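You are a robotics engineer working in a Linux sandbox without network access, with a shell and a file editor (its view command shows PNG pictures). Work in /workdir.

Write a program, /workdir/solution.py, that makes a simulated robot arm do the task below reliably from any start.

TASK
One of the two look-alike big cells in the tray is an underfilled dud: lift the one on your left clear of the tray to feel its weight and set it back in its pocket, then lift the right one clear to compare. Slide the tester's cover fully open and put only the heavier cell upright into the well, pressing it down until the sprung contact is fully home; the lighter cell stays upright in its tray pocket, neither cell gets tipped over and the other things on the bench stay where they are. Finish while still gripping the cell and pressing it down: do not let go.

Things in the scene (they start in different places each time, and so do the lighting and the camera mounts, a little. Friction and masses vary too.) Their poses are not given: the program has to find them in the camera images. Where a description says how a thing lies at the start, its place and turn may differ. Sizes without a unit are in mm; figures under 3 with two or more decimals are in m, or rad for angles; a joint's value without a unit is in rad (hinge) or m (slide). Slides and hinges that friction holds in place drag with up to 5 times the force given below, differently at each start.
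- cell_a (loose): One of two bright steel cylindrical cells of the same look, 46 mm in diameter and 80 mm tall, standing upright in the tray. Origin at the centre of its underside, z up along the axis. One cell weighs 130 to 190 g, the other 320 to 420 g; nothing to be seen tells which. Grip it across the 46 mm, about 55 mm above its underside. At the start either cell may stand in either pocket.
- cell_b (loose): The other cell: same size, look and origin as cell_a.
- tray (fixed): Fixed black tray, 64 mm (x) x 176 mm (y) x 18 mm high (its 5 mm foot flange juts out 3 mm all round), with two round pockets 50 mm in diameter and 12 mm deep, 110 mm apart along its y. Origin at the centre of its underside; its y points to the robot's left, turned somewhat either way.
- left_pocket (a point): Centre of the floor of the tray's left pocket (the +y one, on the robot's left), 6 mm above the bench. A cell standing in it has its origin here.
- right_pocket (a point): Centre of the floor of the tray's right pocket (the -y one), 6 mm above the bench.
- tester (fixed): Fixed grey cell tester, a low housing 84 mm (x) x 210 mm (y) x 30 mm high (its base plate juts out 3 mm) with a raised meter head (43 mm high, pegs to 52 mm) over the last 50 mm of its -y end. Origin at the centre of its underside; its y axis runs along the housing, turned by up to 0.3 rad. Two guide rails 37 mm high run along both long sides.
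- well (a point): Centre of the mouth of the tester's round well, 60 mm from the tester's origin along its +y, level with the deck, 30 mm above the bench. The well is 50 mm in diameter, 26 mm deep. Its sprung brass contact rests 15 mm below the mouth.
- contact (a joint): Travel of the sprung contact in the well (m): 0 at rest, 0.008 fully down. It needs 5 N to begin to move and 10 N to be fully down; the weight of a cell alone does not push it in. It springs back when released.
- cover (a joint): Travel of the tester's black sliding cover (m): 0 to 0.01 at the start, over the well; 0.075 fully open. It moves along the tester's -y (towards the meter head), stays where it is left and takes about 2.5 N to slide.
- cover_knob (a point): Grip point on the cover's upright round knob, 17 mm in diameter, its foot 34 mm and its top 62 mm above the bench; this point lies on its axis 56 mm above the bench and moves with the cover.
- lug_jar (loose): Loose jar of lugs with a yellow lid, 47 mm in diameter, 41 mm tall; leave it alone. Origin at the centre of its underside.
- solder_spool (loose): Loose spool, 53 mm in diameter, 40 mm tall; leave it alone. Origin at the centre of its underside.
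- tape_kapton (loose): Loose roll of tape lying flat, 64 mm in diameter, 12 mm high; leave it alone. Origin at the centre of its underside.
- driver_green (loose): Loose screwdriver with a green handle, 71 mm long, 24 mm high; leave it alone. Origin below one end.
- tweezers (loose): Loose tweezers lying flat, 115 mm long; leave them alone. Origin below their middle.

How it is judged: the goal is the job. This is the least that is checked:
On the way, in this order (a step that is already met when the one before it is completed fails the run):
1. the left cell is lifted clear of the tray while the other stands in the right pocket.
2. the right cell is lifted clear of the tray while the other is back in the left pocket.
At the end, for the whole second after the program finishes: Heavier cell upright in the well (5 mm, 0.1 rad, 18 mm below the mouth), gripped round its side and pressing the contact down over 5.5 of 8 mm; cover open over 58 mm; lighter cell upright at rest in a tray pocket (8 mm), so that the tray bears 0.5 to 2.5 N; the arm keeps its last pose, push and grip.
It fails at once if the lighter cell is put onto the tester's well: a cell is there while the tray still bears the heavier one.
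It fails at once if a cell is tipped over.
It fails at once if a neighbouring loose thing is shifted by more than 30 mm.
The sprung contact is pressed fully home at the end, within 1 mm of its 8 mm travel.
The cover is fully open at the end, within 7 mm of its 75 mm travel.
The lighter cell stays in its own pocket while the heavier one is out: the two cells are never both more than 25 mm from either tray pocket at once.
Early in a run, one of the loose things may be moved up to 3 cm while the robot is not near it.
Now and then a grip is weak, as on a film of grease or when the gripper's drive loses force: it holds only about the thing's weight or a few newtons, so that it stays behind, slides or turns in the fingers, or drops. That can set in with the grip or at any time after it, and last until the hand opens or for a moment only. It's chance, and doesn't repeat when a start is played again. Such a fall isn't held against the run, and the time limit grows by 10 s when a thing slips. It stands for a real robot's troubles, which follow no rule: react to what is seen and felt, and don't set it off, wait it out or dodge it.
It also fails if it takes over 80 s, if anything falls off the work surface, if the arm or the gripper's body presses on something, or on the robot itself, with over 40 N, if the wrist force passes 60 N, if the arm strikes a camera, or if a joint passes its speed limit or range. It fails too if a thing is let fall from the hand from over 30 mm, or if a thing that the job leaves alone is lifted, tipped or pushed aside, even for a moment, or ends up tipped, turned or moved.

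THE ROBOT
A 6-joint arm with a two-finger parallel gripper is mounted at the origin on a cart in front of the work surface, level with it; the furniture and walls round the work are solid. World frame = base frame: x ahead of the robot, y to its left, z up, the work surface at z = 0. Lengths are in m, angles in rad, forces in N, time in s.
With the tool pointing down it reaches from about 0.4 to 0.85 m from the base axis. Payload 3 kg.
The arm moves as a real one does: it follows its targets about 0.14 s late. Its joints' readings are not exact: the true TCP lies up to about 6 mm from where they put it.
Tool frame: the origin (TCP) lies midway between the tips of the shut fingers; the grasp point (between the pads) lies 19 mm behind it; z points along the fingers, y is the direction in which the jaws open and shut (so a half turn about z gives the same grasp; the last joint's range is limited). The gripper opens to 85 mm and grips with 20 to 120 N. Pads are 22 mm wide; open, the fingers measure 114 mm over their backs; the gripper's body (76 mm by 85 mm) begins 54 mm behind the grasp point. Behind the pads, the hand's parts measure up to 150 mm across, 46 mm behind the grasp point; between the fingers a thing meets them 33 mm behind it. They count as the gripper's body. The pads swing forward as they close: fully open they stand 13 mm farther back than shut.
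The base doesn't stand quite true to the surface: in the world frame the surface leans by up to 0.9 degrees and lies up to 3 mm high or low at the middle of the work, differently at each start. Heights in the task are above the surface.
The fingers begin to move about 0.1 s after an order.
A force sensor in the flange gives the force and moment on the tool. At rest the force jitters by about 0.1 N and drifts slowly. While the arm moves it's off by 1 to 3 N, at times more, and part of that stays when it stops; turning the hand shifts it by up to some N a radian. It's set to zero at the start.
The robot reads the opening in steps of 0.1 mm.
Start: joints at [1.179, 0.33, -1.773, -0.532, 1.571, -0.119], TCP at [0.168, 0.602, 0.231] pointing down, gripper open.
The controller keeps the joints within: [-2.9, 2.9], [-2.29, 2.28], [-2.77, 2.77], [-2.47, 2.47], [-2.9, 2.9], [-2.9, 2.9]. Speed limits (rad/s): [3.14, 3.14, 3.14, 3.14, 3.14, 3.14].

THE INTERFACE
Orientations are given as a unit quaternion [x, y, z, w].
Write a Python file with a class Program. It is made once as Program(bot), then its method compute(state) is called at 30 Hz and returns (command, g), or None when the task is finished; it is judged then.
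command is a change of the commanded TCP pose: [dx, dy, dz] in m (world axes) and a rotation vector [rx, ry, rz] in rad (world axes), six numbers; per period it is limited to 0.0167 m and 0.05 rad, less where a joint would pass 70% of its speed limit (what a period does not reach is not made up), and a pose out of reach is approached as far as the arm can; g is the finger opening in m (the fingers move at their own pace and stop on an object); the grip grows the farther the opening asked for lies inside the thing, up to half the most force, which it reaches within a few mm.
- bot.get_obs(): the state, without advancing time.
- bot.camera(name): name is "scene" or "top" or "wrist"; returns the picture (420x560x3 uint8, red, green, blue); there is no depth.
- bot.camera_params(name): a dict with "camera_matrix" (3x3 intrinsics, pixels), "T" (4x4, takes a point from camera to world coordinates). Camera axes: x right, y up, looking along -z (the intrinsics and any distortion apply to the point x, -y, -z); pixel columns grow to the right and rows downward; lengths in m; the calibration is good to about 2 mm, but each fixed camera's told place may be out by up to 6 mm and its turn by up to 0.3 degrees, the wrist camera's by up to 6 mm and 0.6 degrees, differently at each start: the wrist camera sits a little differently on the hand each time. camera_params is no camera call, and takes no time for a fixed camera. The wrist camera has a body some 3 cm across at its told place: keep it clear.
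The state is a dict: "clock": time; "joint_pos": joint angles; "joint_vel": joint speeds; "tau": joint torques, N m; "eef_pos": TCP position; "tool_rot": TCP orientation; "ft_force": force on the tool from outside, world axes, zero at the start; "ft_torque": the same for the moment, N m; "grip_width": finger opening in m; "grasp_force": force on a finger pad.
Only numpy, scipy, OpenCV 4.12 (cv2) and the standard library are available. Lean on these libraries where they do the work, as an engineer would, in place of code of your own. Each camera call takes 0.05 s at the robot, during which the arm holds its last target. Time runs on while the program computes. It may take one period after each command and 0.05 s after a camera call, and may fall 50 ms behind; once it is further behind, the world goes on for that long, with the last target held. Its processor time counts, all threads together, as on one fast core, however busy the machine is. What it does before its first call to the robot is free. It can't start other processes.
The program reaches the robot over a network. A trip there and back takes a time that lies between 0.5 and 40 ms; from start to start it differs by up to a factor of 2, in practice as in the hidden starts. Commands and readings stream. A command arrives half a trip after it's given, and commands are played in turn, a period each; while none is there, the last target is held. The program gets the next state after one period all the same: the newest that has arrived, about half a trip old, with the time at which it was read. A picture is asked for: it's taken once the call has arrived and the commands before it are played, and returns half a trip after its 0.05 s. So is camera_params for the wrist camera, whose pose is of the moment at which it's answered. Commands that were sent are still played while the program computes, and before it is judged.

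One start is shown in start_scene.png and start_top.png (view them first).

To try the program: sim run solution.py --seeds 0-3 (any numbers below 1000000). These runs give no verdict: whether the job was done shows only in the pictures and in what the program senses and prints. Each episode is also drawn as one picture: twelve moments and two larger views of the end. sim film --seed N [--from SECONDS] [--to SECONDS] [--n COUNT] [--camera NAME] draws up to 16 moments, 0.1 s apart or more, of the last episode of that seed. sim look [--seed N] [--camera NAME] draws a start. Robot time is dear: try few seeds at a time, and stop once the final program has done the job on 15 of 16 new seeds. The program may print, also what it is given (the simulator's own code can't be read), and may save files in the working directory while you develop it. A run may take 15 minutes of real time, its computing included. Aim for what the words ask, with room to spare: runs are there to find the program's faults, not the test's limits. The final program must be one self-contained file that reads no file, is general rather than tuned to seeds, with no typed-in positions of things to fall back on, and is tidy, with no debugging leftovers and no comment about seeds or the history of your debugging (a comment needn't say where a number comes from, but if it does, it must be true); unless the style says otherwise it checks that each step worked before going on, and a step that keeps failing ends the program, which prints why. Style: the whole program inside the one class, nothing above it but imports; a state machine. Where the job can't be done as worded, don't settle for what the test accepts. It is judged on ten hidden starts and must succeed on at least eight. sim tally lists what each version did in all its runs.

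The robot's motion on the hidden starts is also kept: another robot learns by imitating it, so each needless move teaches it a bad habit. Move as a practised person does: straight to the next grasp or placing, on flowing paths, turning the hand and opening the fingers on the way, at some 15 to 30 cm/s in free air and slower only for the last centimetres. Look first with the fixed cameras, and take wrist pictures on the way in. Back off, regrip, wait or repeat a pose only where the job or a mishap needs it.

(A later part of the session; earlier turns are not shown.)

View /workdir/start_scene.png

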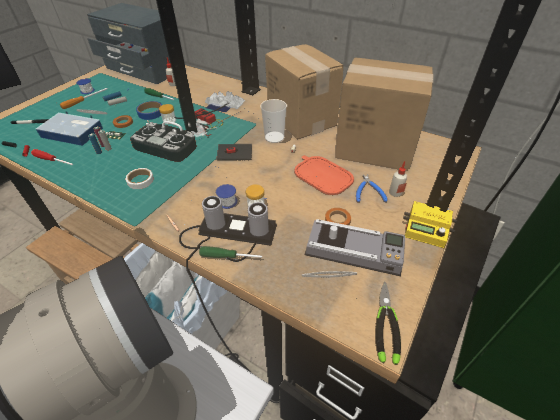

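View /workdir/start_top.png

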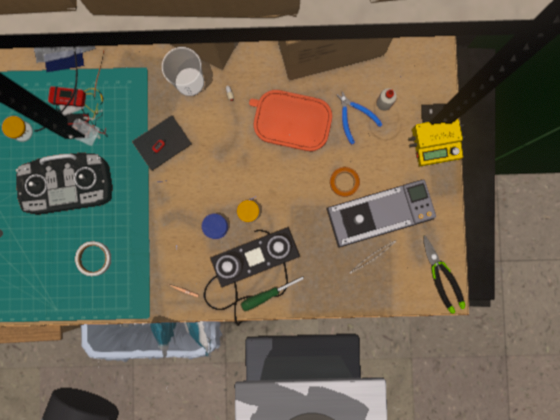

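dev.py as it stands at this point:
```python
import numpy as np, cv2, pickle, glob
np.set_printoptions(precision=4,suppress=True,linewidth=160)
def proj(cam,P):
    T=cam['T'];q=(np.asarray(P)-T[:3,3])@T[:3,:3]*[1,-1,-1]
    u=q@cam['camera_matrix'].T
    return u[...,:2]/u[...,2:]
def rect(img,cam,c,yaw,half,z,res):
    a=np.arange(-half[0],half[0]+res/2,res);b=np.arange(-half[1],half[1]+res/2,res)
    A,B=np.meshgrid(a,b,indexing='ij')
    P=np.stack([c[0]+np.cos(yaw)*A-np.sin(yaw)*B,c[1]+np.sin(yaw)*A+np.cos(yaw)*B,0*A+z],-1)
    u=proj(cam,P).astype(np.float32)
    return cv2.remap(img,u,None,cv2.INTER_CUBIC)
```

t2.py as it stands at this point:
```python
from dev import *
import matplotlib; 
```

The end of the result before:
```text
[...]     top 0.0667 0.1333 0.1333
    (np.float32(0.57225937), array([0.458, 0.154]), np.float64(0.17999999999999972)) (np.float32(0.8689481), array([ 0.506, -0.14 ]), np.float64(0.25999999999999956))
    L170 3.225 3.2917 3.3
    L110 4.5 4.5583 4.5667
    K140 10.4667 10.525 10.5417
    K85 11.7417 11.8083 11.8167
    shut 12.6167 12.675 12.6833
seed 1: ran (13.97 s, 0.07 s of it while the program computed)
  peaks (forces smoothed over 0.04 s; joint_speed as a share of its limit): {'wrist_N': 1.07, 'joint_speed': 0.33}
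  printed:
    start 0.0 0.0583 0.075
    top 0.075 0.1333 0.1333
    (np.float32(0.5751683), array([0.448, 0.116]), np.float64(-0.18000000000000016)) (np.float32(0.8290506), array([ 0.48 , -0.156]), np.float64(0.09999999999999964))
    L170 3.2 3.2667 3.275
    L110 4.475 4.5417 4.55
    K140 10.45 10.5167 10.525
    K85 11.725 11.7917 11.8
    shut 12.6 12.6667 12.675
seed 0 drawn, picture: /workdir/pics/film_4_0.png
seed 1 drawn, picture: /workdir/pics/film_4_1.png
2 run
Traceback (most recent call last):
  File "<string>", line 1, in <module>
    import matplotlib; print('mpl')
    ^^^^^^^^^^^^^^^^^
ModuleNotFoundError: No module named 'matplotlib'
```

```bash
cd /workdir; cat > t2.py <<'E'
from dev import *
D=[pickle.load(open(f,'rb')) for f in sorted(glob.glob('data/p1_*'))]
print(glob.glob('data/*'))
rows=[]
for log,pics in D:
    ims=[p[1] for p in pics if p[0]!='top']
    rows+=[np.hstack(ims[:3]),np.hstack(ims[3:])]
cv2.imwrite('m.png',np.vstack(rows)[...,::-1])
for s in D[0][0][::4]: print(round(s['clock'],2),s['eef_pos'],s['ft_force'].round(2),s['ft_torque'].round(3),round(s['grip_width'],4),round(s['grasp_force'],1))
E
python3 t2.py
```

View /workdir/m.png

```text
['data/s0_20797519.pkl', 'data/p1_1799220910.pkl', 'data/p1_1799220909.pkl', 'data/s0_20797297.pkl']
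0.0 [0.1682 0.6017 0.2307] [0. 0. 0.] [0.006 0.004 0.002] 0.0854 0.0
0.33 [0.1682 0.6017 0.2307] [ 0.09 -0.09 -0.2 ] [0.003 0.004 0.002] 0.0851 0.0
0.47 [0.1682 0.6017 0.2307] [ 0.1   0.6  -0.29] [ 0.025 -0.005  0.007] 0.085 0.0
0.6 [0.1698 0.5984 0.231 ] [-0.02  0.84 -0.48] [ 0.011  0.03  -0.004] 0.085 0.0
0.73 [0.1766 0.5888 0.2296] [-1.28  1.33 -1.04] [0.025 0.026 0.02 ] 0.085 0.0
0.87 [0.1876 0.573  0.2273] [-1.04  1.06 -0.59] [0.025 0.025 0.01 ] 0.085 0.0
1.0 [0.2029 0.5507 0.2243] [-1.46 -0.13  1.14] [0.032 0.019 0.015] 0.085 0.0
1.13 [0.2226 0.5218 0.2202] [-2.56  0.48 -0.  ] [0.023 0.015 0.016] 0.085 0.0
1.27 [0.2461 0.4872 0.2154] [-2.19  0.35  0.36] [0.013 0.022 0.019] 0.085 0.0
1.4 [0.2726 0.4481 0.21  ] [-2.16 -0.34 -0.55] [-0.008  0.02   0.008] 0.085 0.0
1.53 [0.3009 0.4063 0.2041] [-4.21  0.6   0.34] [-0.001  0.021  0.015] 0.085 0.0
1.67 [0.3296 0.3637 0.1981] [-5.84  0.56 -0.38] [-0.01   0.029  0.007] 0.085 0.0
1.8 [0.3575 0.322  0.1922] [-6.17  0.48  0.89] [-0.017  0.032 -0.004] 0.085 0.0
1.93 [0.3836 0.2833 0.188 ] [-4.68  0.32 -1.01] [-0.019  0.031 -0.007] 0.085 0.0
2.07 [0.407  0.2492 0.1859] [-6.95 -0.08 -0.36] [-0.027  0.033 -0.029] 0.085 0.0
2.2 [0.4254 0.2205 0.1815] [-5.99  0.77 -0.97] [-0.017  0.019 -0.032] 0.085 0.0
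2.33 [0.4375 0.1979 0.176 ] [-6.91  0.45  0.2 ] [-0.023  0.024 -0.033] 0.085 0.0
2.47 [0.447  0.1829 0.1728] [-7.77  0.17 -0.22] [-0.015  0.027 -0.045] 0.085 0.0
2.6 [0.4538 0.1745 0.1715] [-7.97  1.52 -0.41] [-0.008  0.04  -0.04 ] 0.085 0.0
2.73 [0.4568 0.1711 0.1707] [-8.52  1.49 -0.39] [-0.001  0.055 -0.035] 0.085 0.0
2.87 [0.4576 0.1704 0.1706] [-8.3   1.86 -0.11] [ 0.011  0.046 -0.045] 0.085 0.0
3.0 [0.4578 0.1703 0.1705] [-8.75  1.59 -0.03] [ 0.011  0.05  -0.038] 0.085 0.0
3.13 [0.458  0.1703 0.1705] [-8.72  1.65  0.23] [ 0.015  0.047 -0.042] 0.085 0.0
3.34 [0.458  0.1703 0.1706] [-8.47  1.83 -0.13] [ 0.012  0.046 -0.037] 0.085 0.0
3.48 [0.4588 0.1705 0.1701] [-8.09  1.62  0.45] [ 0.006  0.05  -0.033] 0.085 0.0
3.61 [0.462  0.1711 0.1648] [-7.67  1.36  0.15] [ 0.013  0.036 -0.039] 0.085 0.0
3.74 [0.4622 0.1712 0.1476] [-7.21  1.42  0.29] [ 0.008  0.046 -0.038] 0.085 0.0
3.88 [0.4621 0.1711 0.1286] [-8.14  1.46 -0.6 ] [ 0.005  0.042 -0.039] 0.085 0.0
4.01 [0.4618 0.1711 0.117 ] [-8.17  1.61 -0.68] [ 0.011  0.045 -0.044] 0.085 0.0
4.14 [0.4602 0.1708 0.1127] [-7.5   1.53 -0.  ] [ 0.001  0.053 -0.033] 0.085 0.0
4.28 [0.4592 0.1706 0.1116] [-7.62  1.18  0.01] [ 0.002  0.038 -0.042] 0.085 0.0
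4.41 [0.4587 0.1704 0.1111] [-8.24  1.34  0.14] [ 0.009  0.046 -0.046] 0.085 0.0
4.62 [0.4583 0.1704 0.1108] [-7.98  0.94 -0.17] [ 0.005  0.045 -0.041] 0.085 0.0
4.75 [0.4583 0.1703 0.1107] [-7.85  1.27 -0.14] [ 0.017  0.027 -0.042] 0.085 0.0
4.88 [0.4548 0.1697 0.1148] [-8.46  0.58 -1.53] [-0.012  0.105 -0.051] 0.085 0.0
5.02 [0.4545 0.1696 0.1284] [-7.38  0.99  0.76] [ 0.014  0.022 -0.033] 0.085 0.0
5.15 [0.4548 0.1696 0.1405] [-7.69  1.21  0.5 ] [ 0.008  0.045 -0.036] 0.085 0.0
5.28 [0.456  0.1699 0.1465] [-7.92  1.2  -0.63] [ 0.01   0.044 -0.04 ] 0.085 0.0
5.42 [0.457  0.1701 0.1488] [-7.73  0.8  -0.17] [ 0.002  0.039 -0.045] 0.085 0.0
5.55 [0.4575 0.1702 0.1497] [-7.8   0.99 -0.18] [ 0.007  0.046 -0.039] 0.085 0.0
5.68 [0.4578 0.1703 0.1502] [-8.34  1.06 -0.25] [ 0.017  0.043 -0.045] 0.085 0.0
5.82 [0.4579 0.1703 0.1504] [-8.28  0.83 -0.25] [ 0.005  0.047 -0.049] 0.085 0.0
5.95 [0.458  0.1703 0.1505] [-8.53  1.06 -0.28] [ 0.     0.054 -0.05 ] 0.085 0.0
6.08 [0.4582 0.1703 0.1503] [-8.84  0.5   0.06] [-0.005  0.103 -0.053] 0.085 0.0
6.22 [0.4617 0.1711 0.1438] [-7.96  1.66  1.47] [ 0.001  0.027 -0.045] 0.085 0.0
6.35 [0.4617 0.1711 0.129 ] [-8.48  0.66 -0.56] [ 0.003  0.043 -0.047] 0.085 0.0
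6.48 [0.4614 0.171  0.1184] [-6.9   0.73 -0.65] [ 0.008  0.034 -0.034] 0.085 0.0
6.62 [0.46   0.1707 0.1136] [-7.55  1.31  0.01] [-0.002  0.037 -0.04 ] 0.085 0.0
6.75 [0.4591 0.1705 0.1119] [-7.57  1.18  0.42] [-0.003  0.048 -0.044] 0.085 0.0
6.88 [0.4586 0.1704 0.1112] [-7.36  1.69  0.25] [ 0.016  0.034 -0.035] 0.085 0.0
7.02 [0.4583 0.1704 0.1109] [-6.82  1.36  0.58] [ 0.004  0.026 -0.027] 0.085 0.0
7.15 [0.4582 0.1703 0.1107] [-7.13  1.18  0.53] [ 0.006  0.035 -0.036] 0.085 0.0
7.28 [0.4581 0.1703 0.1107] [-7.08  1.12  0.41] [ 0.006  0.035 -0.039] 0.085 0.0
7.42 [0.4572 0.1701 0.1119] [-7.86  0.99 -0.5 ] [ 0.004  0.028 -0.034] 0.085 0.0
7.55 [0.4543 0.1695 0.121 ] [-8.06  0.49 -0.75] [ 0.014  0.053 -0.044] 0.085 0.0
7.68 [0.4547 0.1696 0.1353] [-7.56  0.32  0.51] [ 0.005  0.034 -0.039] 0.085 0.0
7.82 [0.4553 0.1697 0.1442] [-8.26  1.04  0.73] [-0.     0.034 -0.048] 0.085 0.0
7.95 [0.4565 0.17   0.1479] [-7.22  0.53  0.1 ] [ 0.003  0.042 -0.046] 0.085 0.0
8.08 [0.4573 0.1702 0.1493] [-7.78  1.05  0.21] [ 0.007  0.048 -0.037] 0.085 0.0
8.22 [0.4577 0.1702 0.15  ] [-7.6   1.47 -0.37] [ 0.009  0.045 -0.033] 0.085 0.0
8.35 [0.4579 0.1703 0.1503] [-7.97  0.91 -0.04] [ 0.005  0.048 -0.047] 0.085 0.0
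8.48 [0.458  0.1703 0.1504] [-7.94  1.05 -0.15] [-0.     0.04  -0.043] 0.085 0.0
8.62 [0.4581 0.1701 0.1506] [-8.23  1.5  -0.26] [ 0.024  0.047 -0.037] 0.085 0.0
8.75 [0.4596 0.1665 0.1515] [-7.88  2.14 -0.25] [ 0.039  0.057 -0.03 ] 0.085 0.0
8.88 [0.4612 0.1543 0.1516] [-7.83  1.51 -0.17] [ 0.053  0.042 -0.03 ] 0.085 0.0
9.02 [0.4622 0.1305 0.1501] [-8.1   0.69 -0.71] [ 0.044  0.039 -0.045] 0.085 0.0
9.15 [0.4646 0.0961 0.1488] [-7.1   1.36  0.86] [ 0.033  0.027 -0.033] 0.085 0.0
9.28 [0.4673 0.0544 0.1473] [-6.78  1.68  0.89] [ 0.013  0.026 -0.027] 0.085 0.0
9.42 [0.4705 0.0102 0.1477] [-7.21  0.94 -0.52] [-0.007  0.021 -0.02 ] 0.085 0.0
9.55 [ 0.4697 -0.0303  0.1449] [-6.5   1.04 -0.06] [-0.021  0.061 -0.013] 0.085 0.0
9.68 [ 0.4709 -0.0636  0.1433] [-6.02 -0.45  0.42] [-0.035  0.027 -0.017] 0.085 0.0
9.82 [ 0.4722 -0.086   0.1426] [-5.86 -0.11  0.54] [-0.04   0.034 -0.02 ] 0.085 0.0
9.95 [ 0.473  -0.0972  0.1419] [-6.55 -0.35 -0.68] [-0.024  0.039 -0.015] 0.085 0.0
10.08 [ 0.4739 -0.1005  0.1413] [-5.8   0.13  0.36] [-0.005  0.027 -0.023] 0.085 0.0
10.22 [ 0.4743 -0.1009  0.1408] [-5.75  0.06  0.04] [-0.001  0.032 -0.014] 0.085 0.0
10.35 [ 0.4745 -0.101   0.1406] [-6.31 -0.02  0.33] [ 0.001  0.028 -0.009] 0.085 0.0
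10.56 [ 0.4746 -0.101   0.1405] [-6.07  0.31  0.25] [ 0.007  0.031 -0.013] 0.085 0.0
10.69 [ 0.4749 -0.1011  0.1403] [-6.43  0.14  0.27] [ 0.005  0.04  -0.012] 0.0783 0.0
10.82 [ 0.4777 -0.1022  0.1373] [-6.61  1.19  0.89] [ 0.009  0.024 -0.009] 0.0598 0.0
10.96 [ 0.4789 -0.1026  0.124 ] [-6.47  0.39  1.62] [ 0.008  0.031 -0.016] 0.045 0.0
11.09 [ 0.4789 -0.1026  0.1062] [-7.33 -0.42  0.09] [ 0.013  0.042 -0.021] 0.045 0.0
11.22 [ 0.4787 -0.1026  0.0933] [-6.73 -0.46 -0.15] [-0.017  0.026 -0.041] 0.045 0.0
11.36 [ 0.4771 -0.102   0.088 ] [-5.77  0.25  0.01] [ 0.015  0.04  -0.013] 0.045 0.0
11.49 [ 0.476  -0.1016  0.0866] [-5.87 -0.36  0.28] [ 0.006  0.028 -0.027] 0.045 0.0
11.62 [ 0.4754 -0.1013  0.0861] [-6.08 -0.25  0.02] [ 0.011  0.029 -0.02 ] 0.045 0.0
11.83 [ 0.475  -0.1012  0.0858] [-6.29 -0.45  0.04] [-0.001  0.038 -0.025] 0.045 0.0
11.97 [ 0.4749 -0.1011  0.0857] [-5.97 -0.66 -0.11] [ 0.002  0.034 -0.026] 0.0378 0.0
12.1 [ 0.4748 -0.1011  0.0856] [-6.08 -0.56 -0.14] [-0.001  0.029 -0.026] 0.0179 0.0
12.23 [ 0.4748 -0.1011  0.0856] [-6.23 -0.56  0.05] [-0.002  0.027 -0.028] 0.0003 0.0
12.37 [ 0.4748 -0.1011  0.0856] [-6.17 -0.56  0.01] [ 0.     0.028 -0.031] 0.0 0.0
12.5 [ 0.4747 -0.1011  0.0856] [-6.06 -0.49  0.06] [ 0.002  0.023 -0.029] 0.0 0.0
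```

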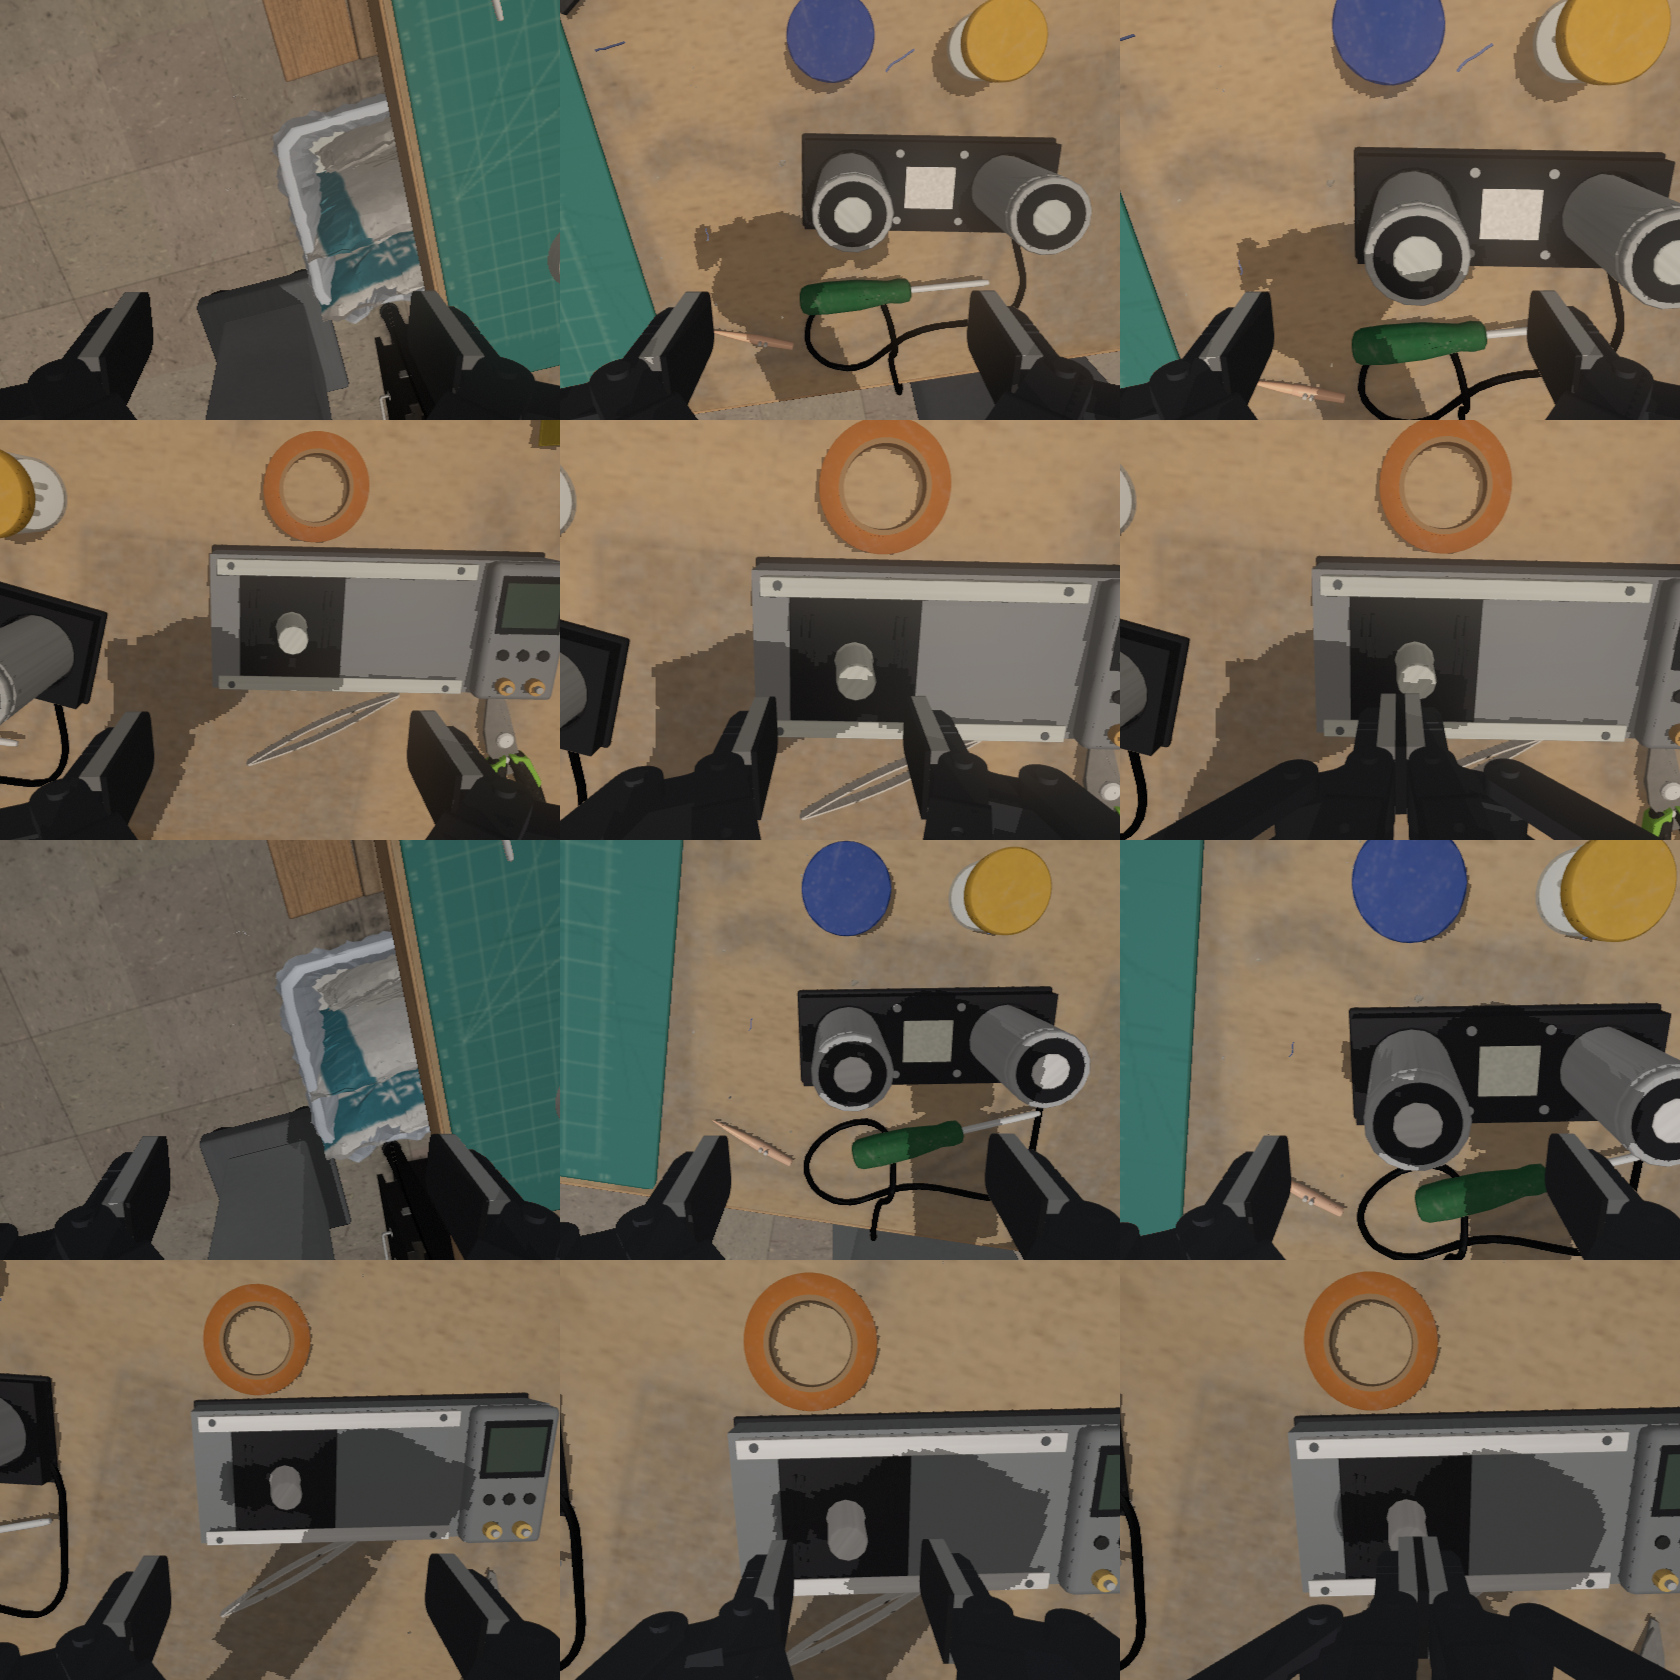

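```bash
cd /workdir; cat >> dev.py <<'E'
def plot(t,series,fn='m.png',W=1700,H=200):
    out=[];cols=[(0,0,200),(0,150,0),(200,0,0),(0,0,0),(0,160,200),(200,0,200)]
    t=np.asarray(t)
    for name,y in series:
        y=np.asarray(y,float).reshape(len(t),-1);im=np.full((H,W,3),255,np.uint8)
        lo,hi=np.nanmin(y),np.nanmax(y)+1e-9
        X=lambda t_:60+(t_-t[0])/(t[-1]-t[0])*(W-70);Y=lambda v:H-15-(v-lo)/(hi-lo)*(H-30)
        for s in np.arange(np.ceil(t[0]),t[-1]):
            cv2.line(im,(int(X(s)),0),(int(X(s)),H),(225,)*3);cv2.putText(im,str(int(s)),(int(X(s)),H-2),0,.4,(0,0,0))
        st=10**np.floor(np.log10((hi-lo)/2));st*=1 if (hi-lo)/st<9 else 2
        for v in np.arange(np.ceil(lo/st)*st,hi,st):
            cv2.line(im,(50,int(Y(v))),(W,int(Y(v))),(225,)*3);cv2.putText(im,'%.4g'%round(v,8),(0,int(Y(v))+4),0,.4,(0,0,0))
        for k in range(y.shape[1]): cv2.polylines(im,[np.c_[X(t),Y(y[:,k])].astype(np.int32)],False,cols[k],1,cv2.LINE_AA)
        cv2.putText(im,name,(70,14),0,.5,(0,0,0));cv2.line(im,(0,H-1),(W,H-1),(0,0,0));out.append(im)
    cv2.imwrite(fn,np.vstack(out))
E
cat > t3.py <<'E'
from dev import *
from scipy.spatial.transform import Rotation as R
D=[pickle.load(open(f,'rb')) for f in sorted(glob.glob('data/p1_*'))]
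ims=[]
for log,_ in D:
    log=[s for s in log if 2.8<s['clock']<8.6]
    g=lambda k:np.array([s[k] for s in log]);t=g('clock')
    rv=(R.from_quat(g('tool_rot'))*R.from_quat(log[10]['tool_rot']).inv()).as_rotvec()
    plot(t,[('xy',(g('eef_pos')-log[10]['eef_pos'])[:,:2]*1e3),('z',g('eef_pos')[:,2]),('q',g('joint_pos')-log[10]['joint_pos']),('qd',g('joint_vel')),('rv',rv),('tau',g('tau')-log[10]['tau']),('F',g('ft_force')-log[10]['ft_force'])],W=950,H=230)
    ims.append(cv2.imread('m.png'));print(log[10]['joint_pos'],R.from_quat(log[10]['tool_rot']).as_matrix())
cv2.imwrite('m.png',np.hstack(ims))
E
python3 t3.py
```

View /workdir/m.png

```text
[ 0.2036  0.1219 -2.3025 -0.8535  1.5708  0.3837] [[ 0.9838 -0.1791 -0.0001]
 [-0.1791 -0.9838 -0.    ]
 [-0.0001  0.     -1.    ]]
[ 0.2845  0.1357 -2.2858 -0.8504  1.5708  0.1044] [[ 0.9838  0.1791 -0.0002]
 [ 0.1791 -0.9838 -0.0001]
 [-0.0003  0.     -1.    ]]
```

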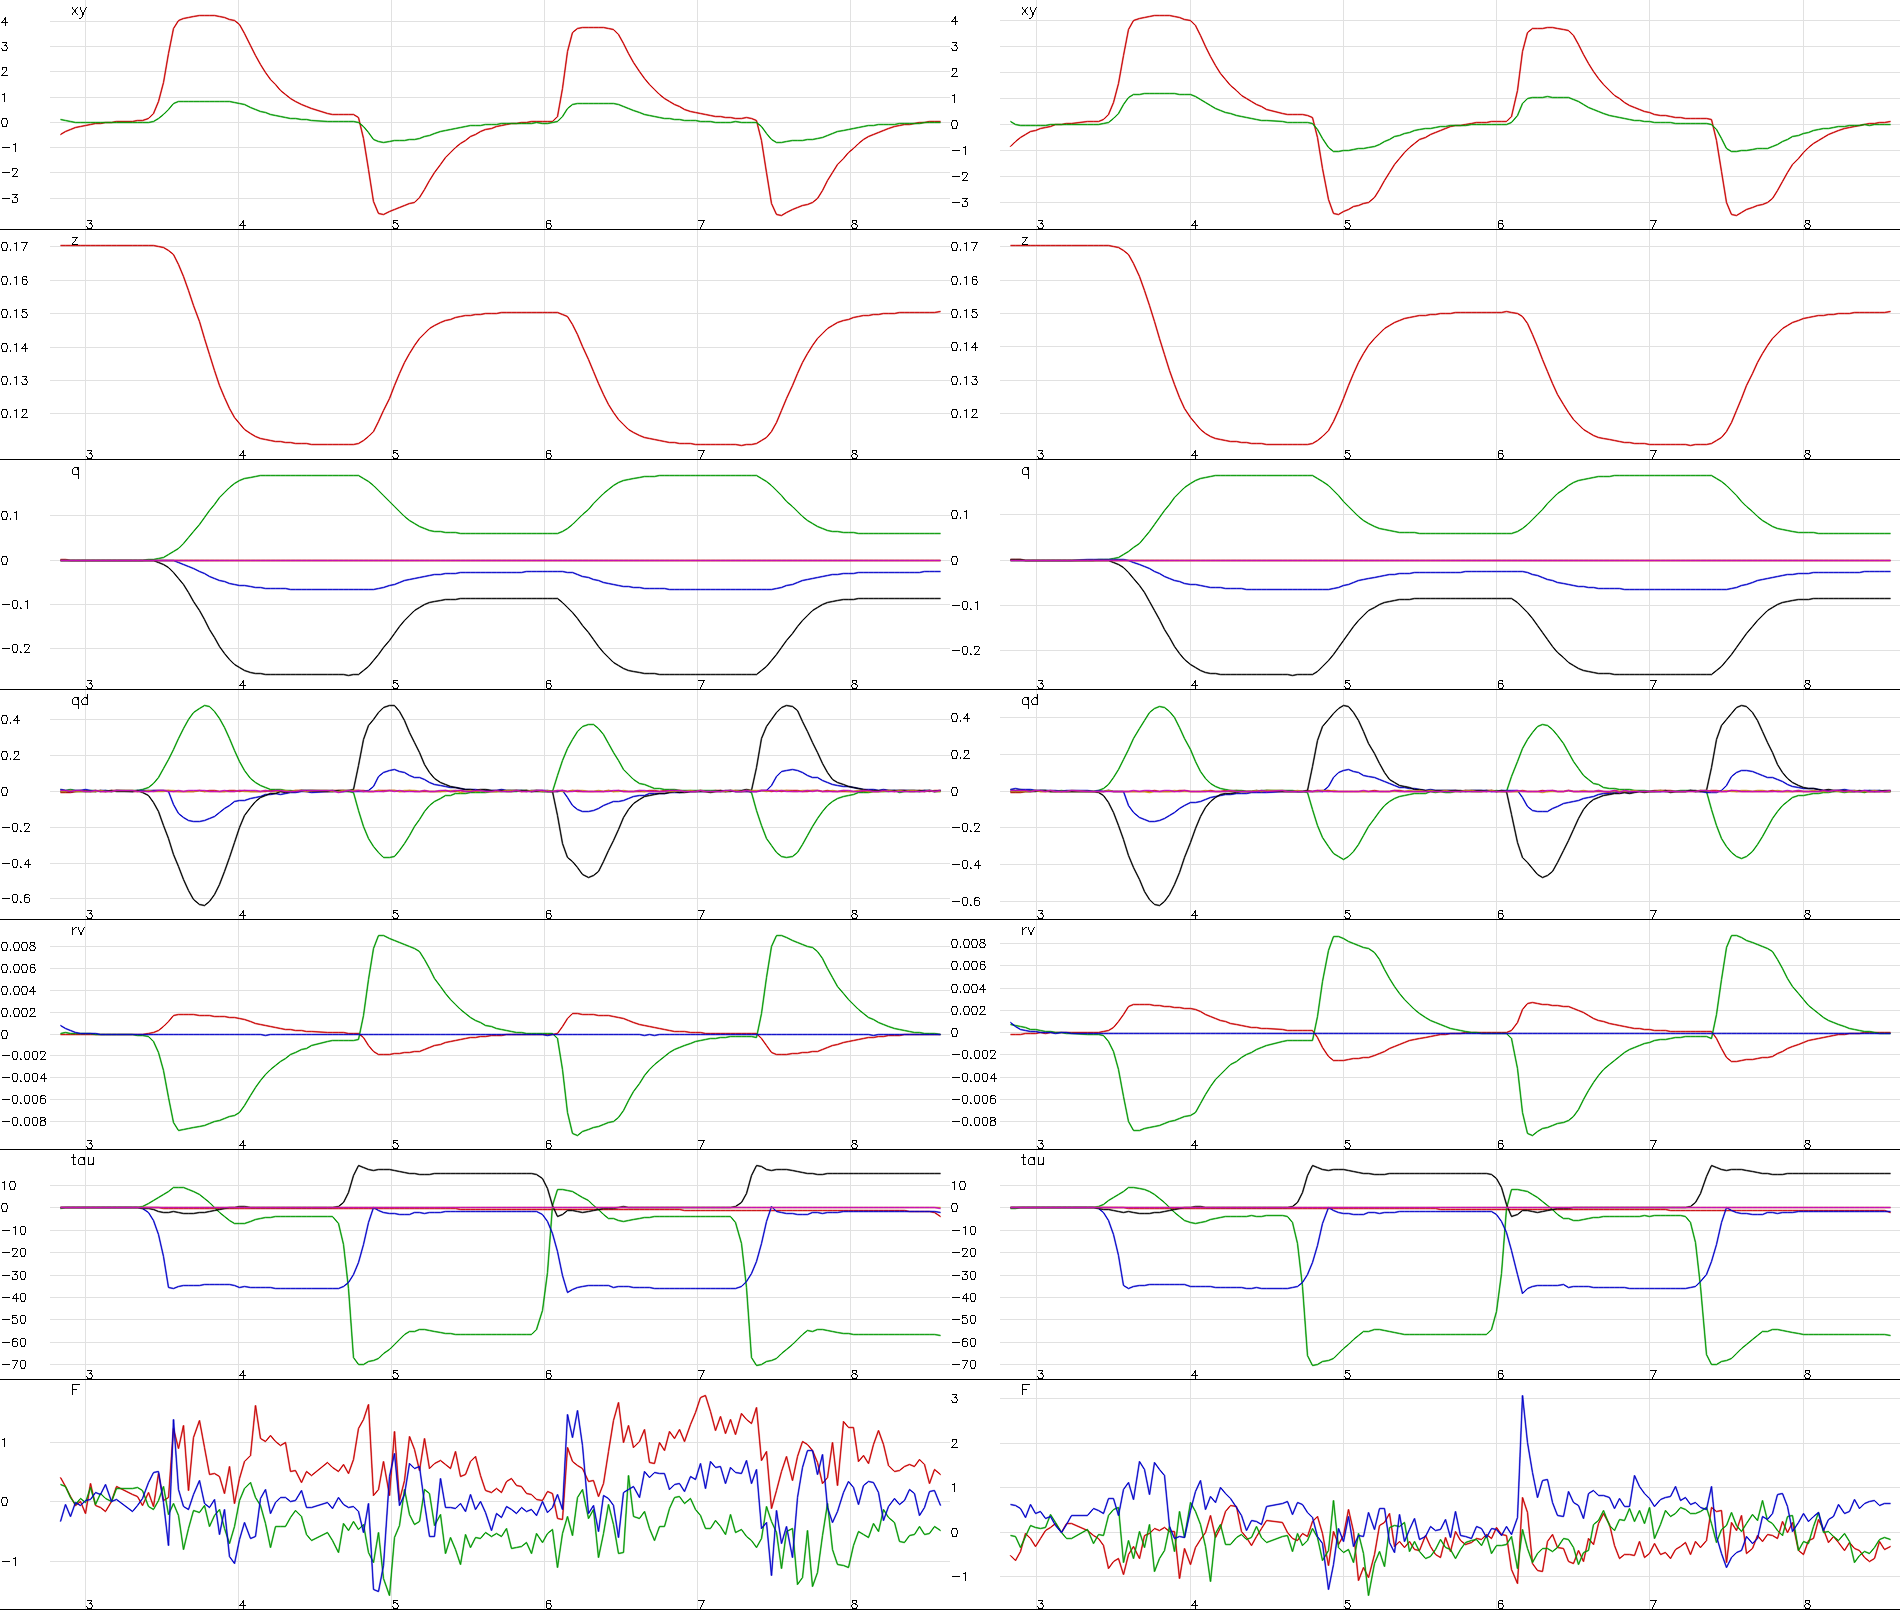

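```bash
cd /workdir; cat > probe2.py <<'E'
import numpy as np, pickle
from scipy.spatial.transform import Rotation as R
class Program:
    def __init__(s,bot):
        s.bot=bot;s.gen=s.run();s.log=[];s.g=.085
    def compute(s,st):
        s.st=st
        r=next(s.gen,None)
        if r is None: pickle.dump(s.log,open('data/p2.pkl','wb'));return None
        st['cmd']=r;s.log.append(st)
        return r,s.g
    def mj(s,d,T):
        u=np.linspace(0,1,int(T*30)+1)
        for k in np.diff(u**3*(10-15*u+6*u*u)): yield np.array(d)*k
    def lin(s,d,T):
        for k in range(int(T*30)): yield np.r_[d,0,0,0]/int(T*30)
    def run(s):
        yield from s.mj([.32,-.65,-.08,0,0,-1.3],2.5);Z=[0,0,0]
        yield from s.lin(Z,.6)
        for d,T in (([0,0,-.04],1),([0,0,.03],1.5),([0,0,-.03],1.5),([0,0,.012],1.2),([0,0,-.012],1.2),([.002,0,0],.1),([0,.002,0],.1),([-.002,-.002,0],.1)):
            yield from s.lin(d,T);yield from s.lin(Z,.7)
E
sim run probe2.py --seeds 2
cat > t4.py <<'E'
from dev import *
from scipy.spatial.transform import Rotation as R
from scipy.optimize import least_squares
log=pickle.load(open('data/p2.pkl','rb'))
l2=log+pickle.load(open(sorted(glob.glob('data/p1_*'))[0],'rb'))[0]
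q=np.array([s['joint_pos'] for s in l2]);P=np.array([s['eef_pos'] for s in l2])
def fk(p,q):
    a=q[:,1];b=a-q[:,2];c=b+q[:,3]
    r=p[0]*np.sin(a)+p[1]*np.sin(b)+p[2]*np.sin(c)+p[3]*np.cos(c);z=p[4]+p[0]*np.cos(a)+p[1]*np.cos(b)+p[2]*np.cos(c)-p[3]*np.sin(c)
    return np.c_[r*np.cos(q[:,0])-p[5]*np.sin(q[:,0]),r*np.sin(q[:,0])+p[5]*np.cos(q[:,0]),z]
r=least_squares(lambda p:(fk(p,q)-P).ravel(),[.4,.4,.1,.3,.2,.07]);print(r.x,np.abs(r.fun).max())
g=lambda k:np.array([s[k] for s in log]);t=g('clock');C=np.cumsum(g('cmd'),0)[:,:3]+log[0]['eef_pos']
qs=[];x=q[0,:3]
for c in C:
    x=least_squares(lambda x:fk(r.x,np.r_[x,np.pi/2-x[1]+x[2]][None])[0]-c,x).x;qs.append(np.r_[x,np.pi/2-x[1]+x[2]])
qs=np.array(qs);m=t>2.3
plot(t[m],[('xyz err',(g('eef_pos')-C)[m]*1e3),('z',np.c_[C[:,2],g('eef_pos')[:,2]][m]),('xy',np.c_[C[:,:2]-C[-1,:2],g('eef_pos')[:,:2]-C[-1,:2]][t>2.3].clip(-.005,.005)*1e3),('qerr',(g('joint_pos')[:,:4]-qs)[m].clip(-.025,.025)),('tau',(g('tau')-g('tau')[-1])[m]),('F',(g('ft_force')-g('ft_force')[-1])[m])],W=1900,H=270)
E
python3 t4.py
```

View /workdir/m.png

```text
seed 2: ran (16.71 s)
  peaks (forces smoothed over 0.04 s; joint_speed as a share of its limit): {'wrist_N': 1.05, 'joint_speed': 0.38}
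seed 2 drawn, picture: /workdir/pics/film_5_2.png
1 run
[0.3619 0.3148 0.232  0.2269 0.2755 0.0742] 5.876280712635573e-06
```

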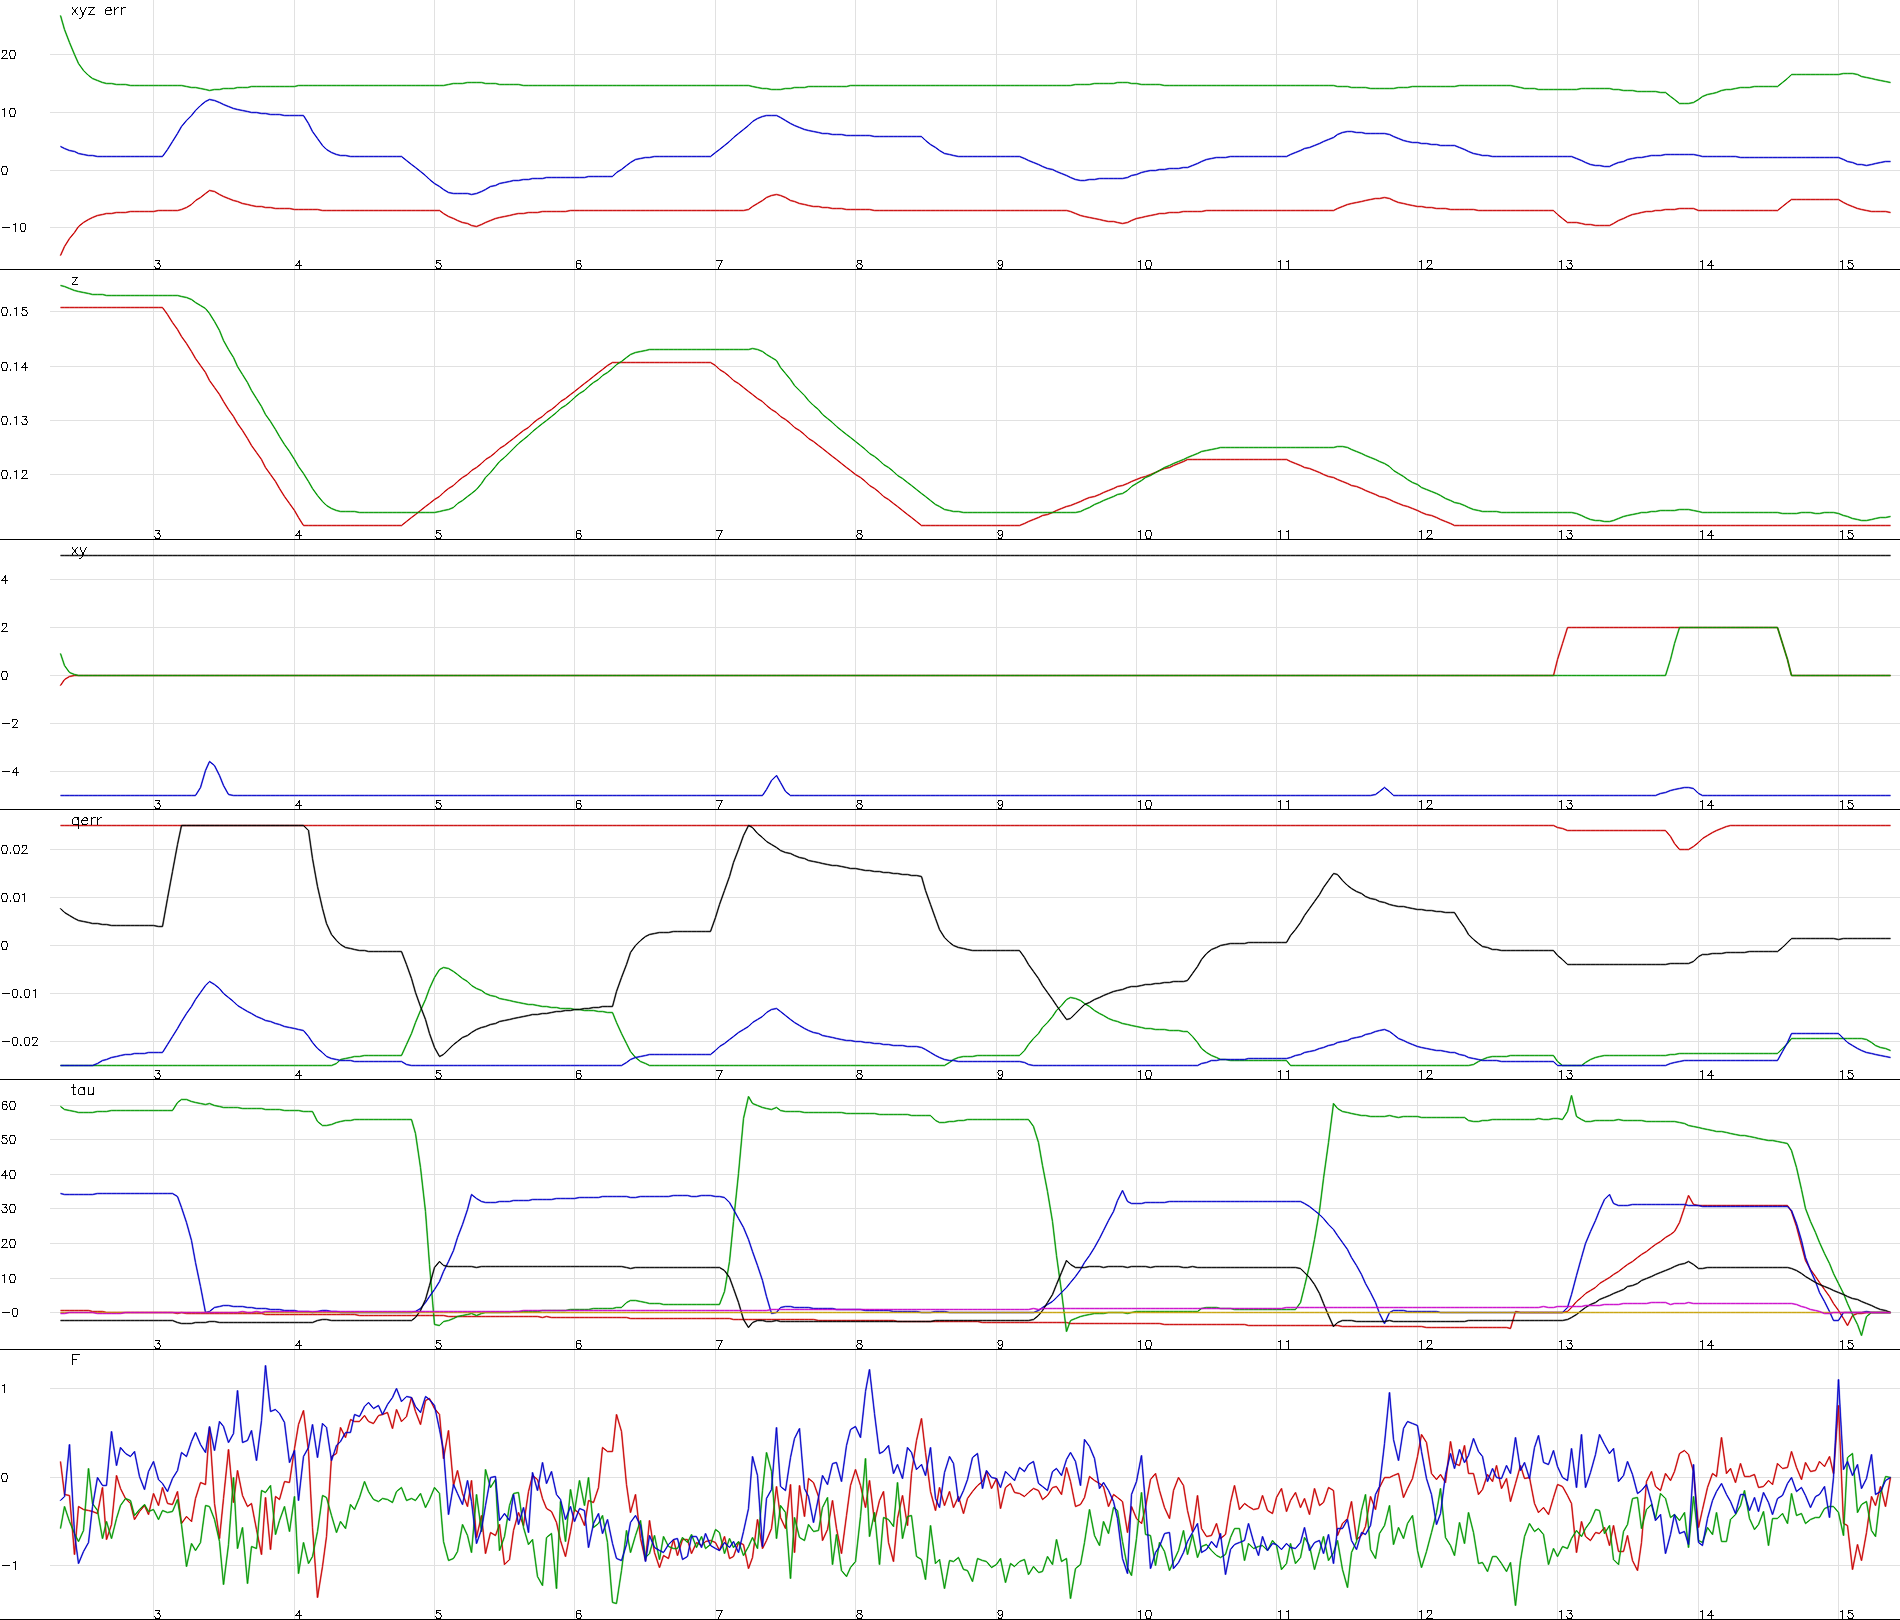

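```bash
cd /workdir; cat > t5.py <<'E'
from dev import *
from scipy.spatial.transform import Rotation as R
D=[pickle.load(open(f,'rb')) for f in sorted(glob.glob('data/p1_*'))]
rows=[]
for log,pics in D:
    tag,im,cam,st=pics[3];M=R.from_quat(st['tool_rot']).as_matrix()
    print(M.T@(cam['T'][:3,3]-st['eef_pos']),M.T@cam['T'][:3,:3])
    big=cv2.resize(((im/255.)**.6*255).astype(np.uint8),None,fx=4,fy=4,interpolation=cv2.INTER_NEAREST)
    for s in (-1,1):
      for x in (-.011,.011):
        for y in (.0425,.0495):
          for z in (-.013,-.0505):
            u=proj(cam,st['eef_pos']+M@[x,s*y,z]);cv2.circle(big,tuple(((u+.5)*4).astype(int)),3,(255,0,0),-1)
    rows.append(big[200*4:,40*4:520*4])
cv2.imwrite('m.png',np.vstack(rows)[...,::-1])
E
python3 t5.py
```

View /workdir/m.png

```text
[ 0.0734 -0.0045 -0.1419] [[-0.0002  0.9569  0.2905]
 [ 1.      0.0001  0.0003]
 [ 0.0003  0.2905 -0.9569]]
[ 0.0734 -0.0045 -0.1419] [[-0.0002  0.9569  0.2905]
 [ 1.      0.0002  0.0003]
 [ 0.0003  0.2905 -0.9569]]
```

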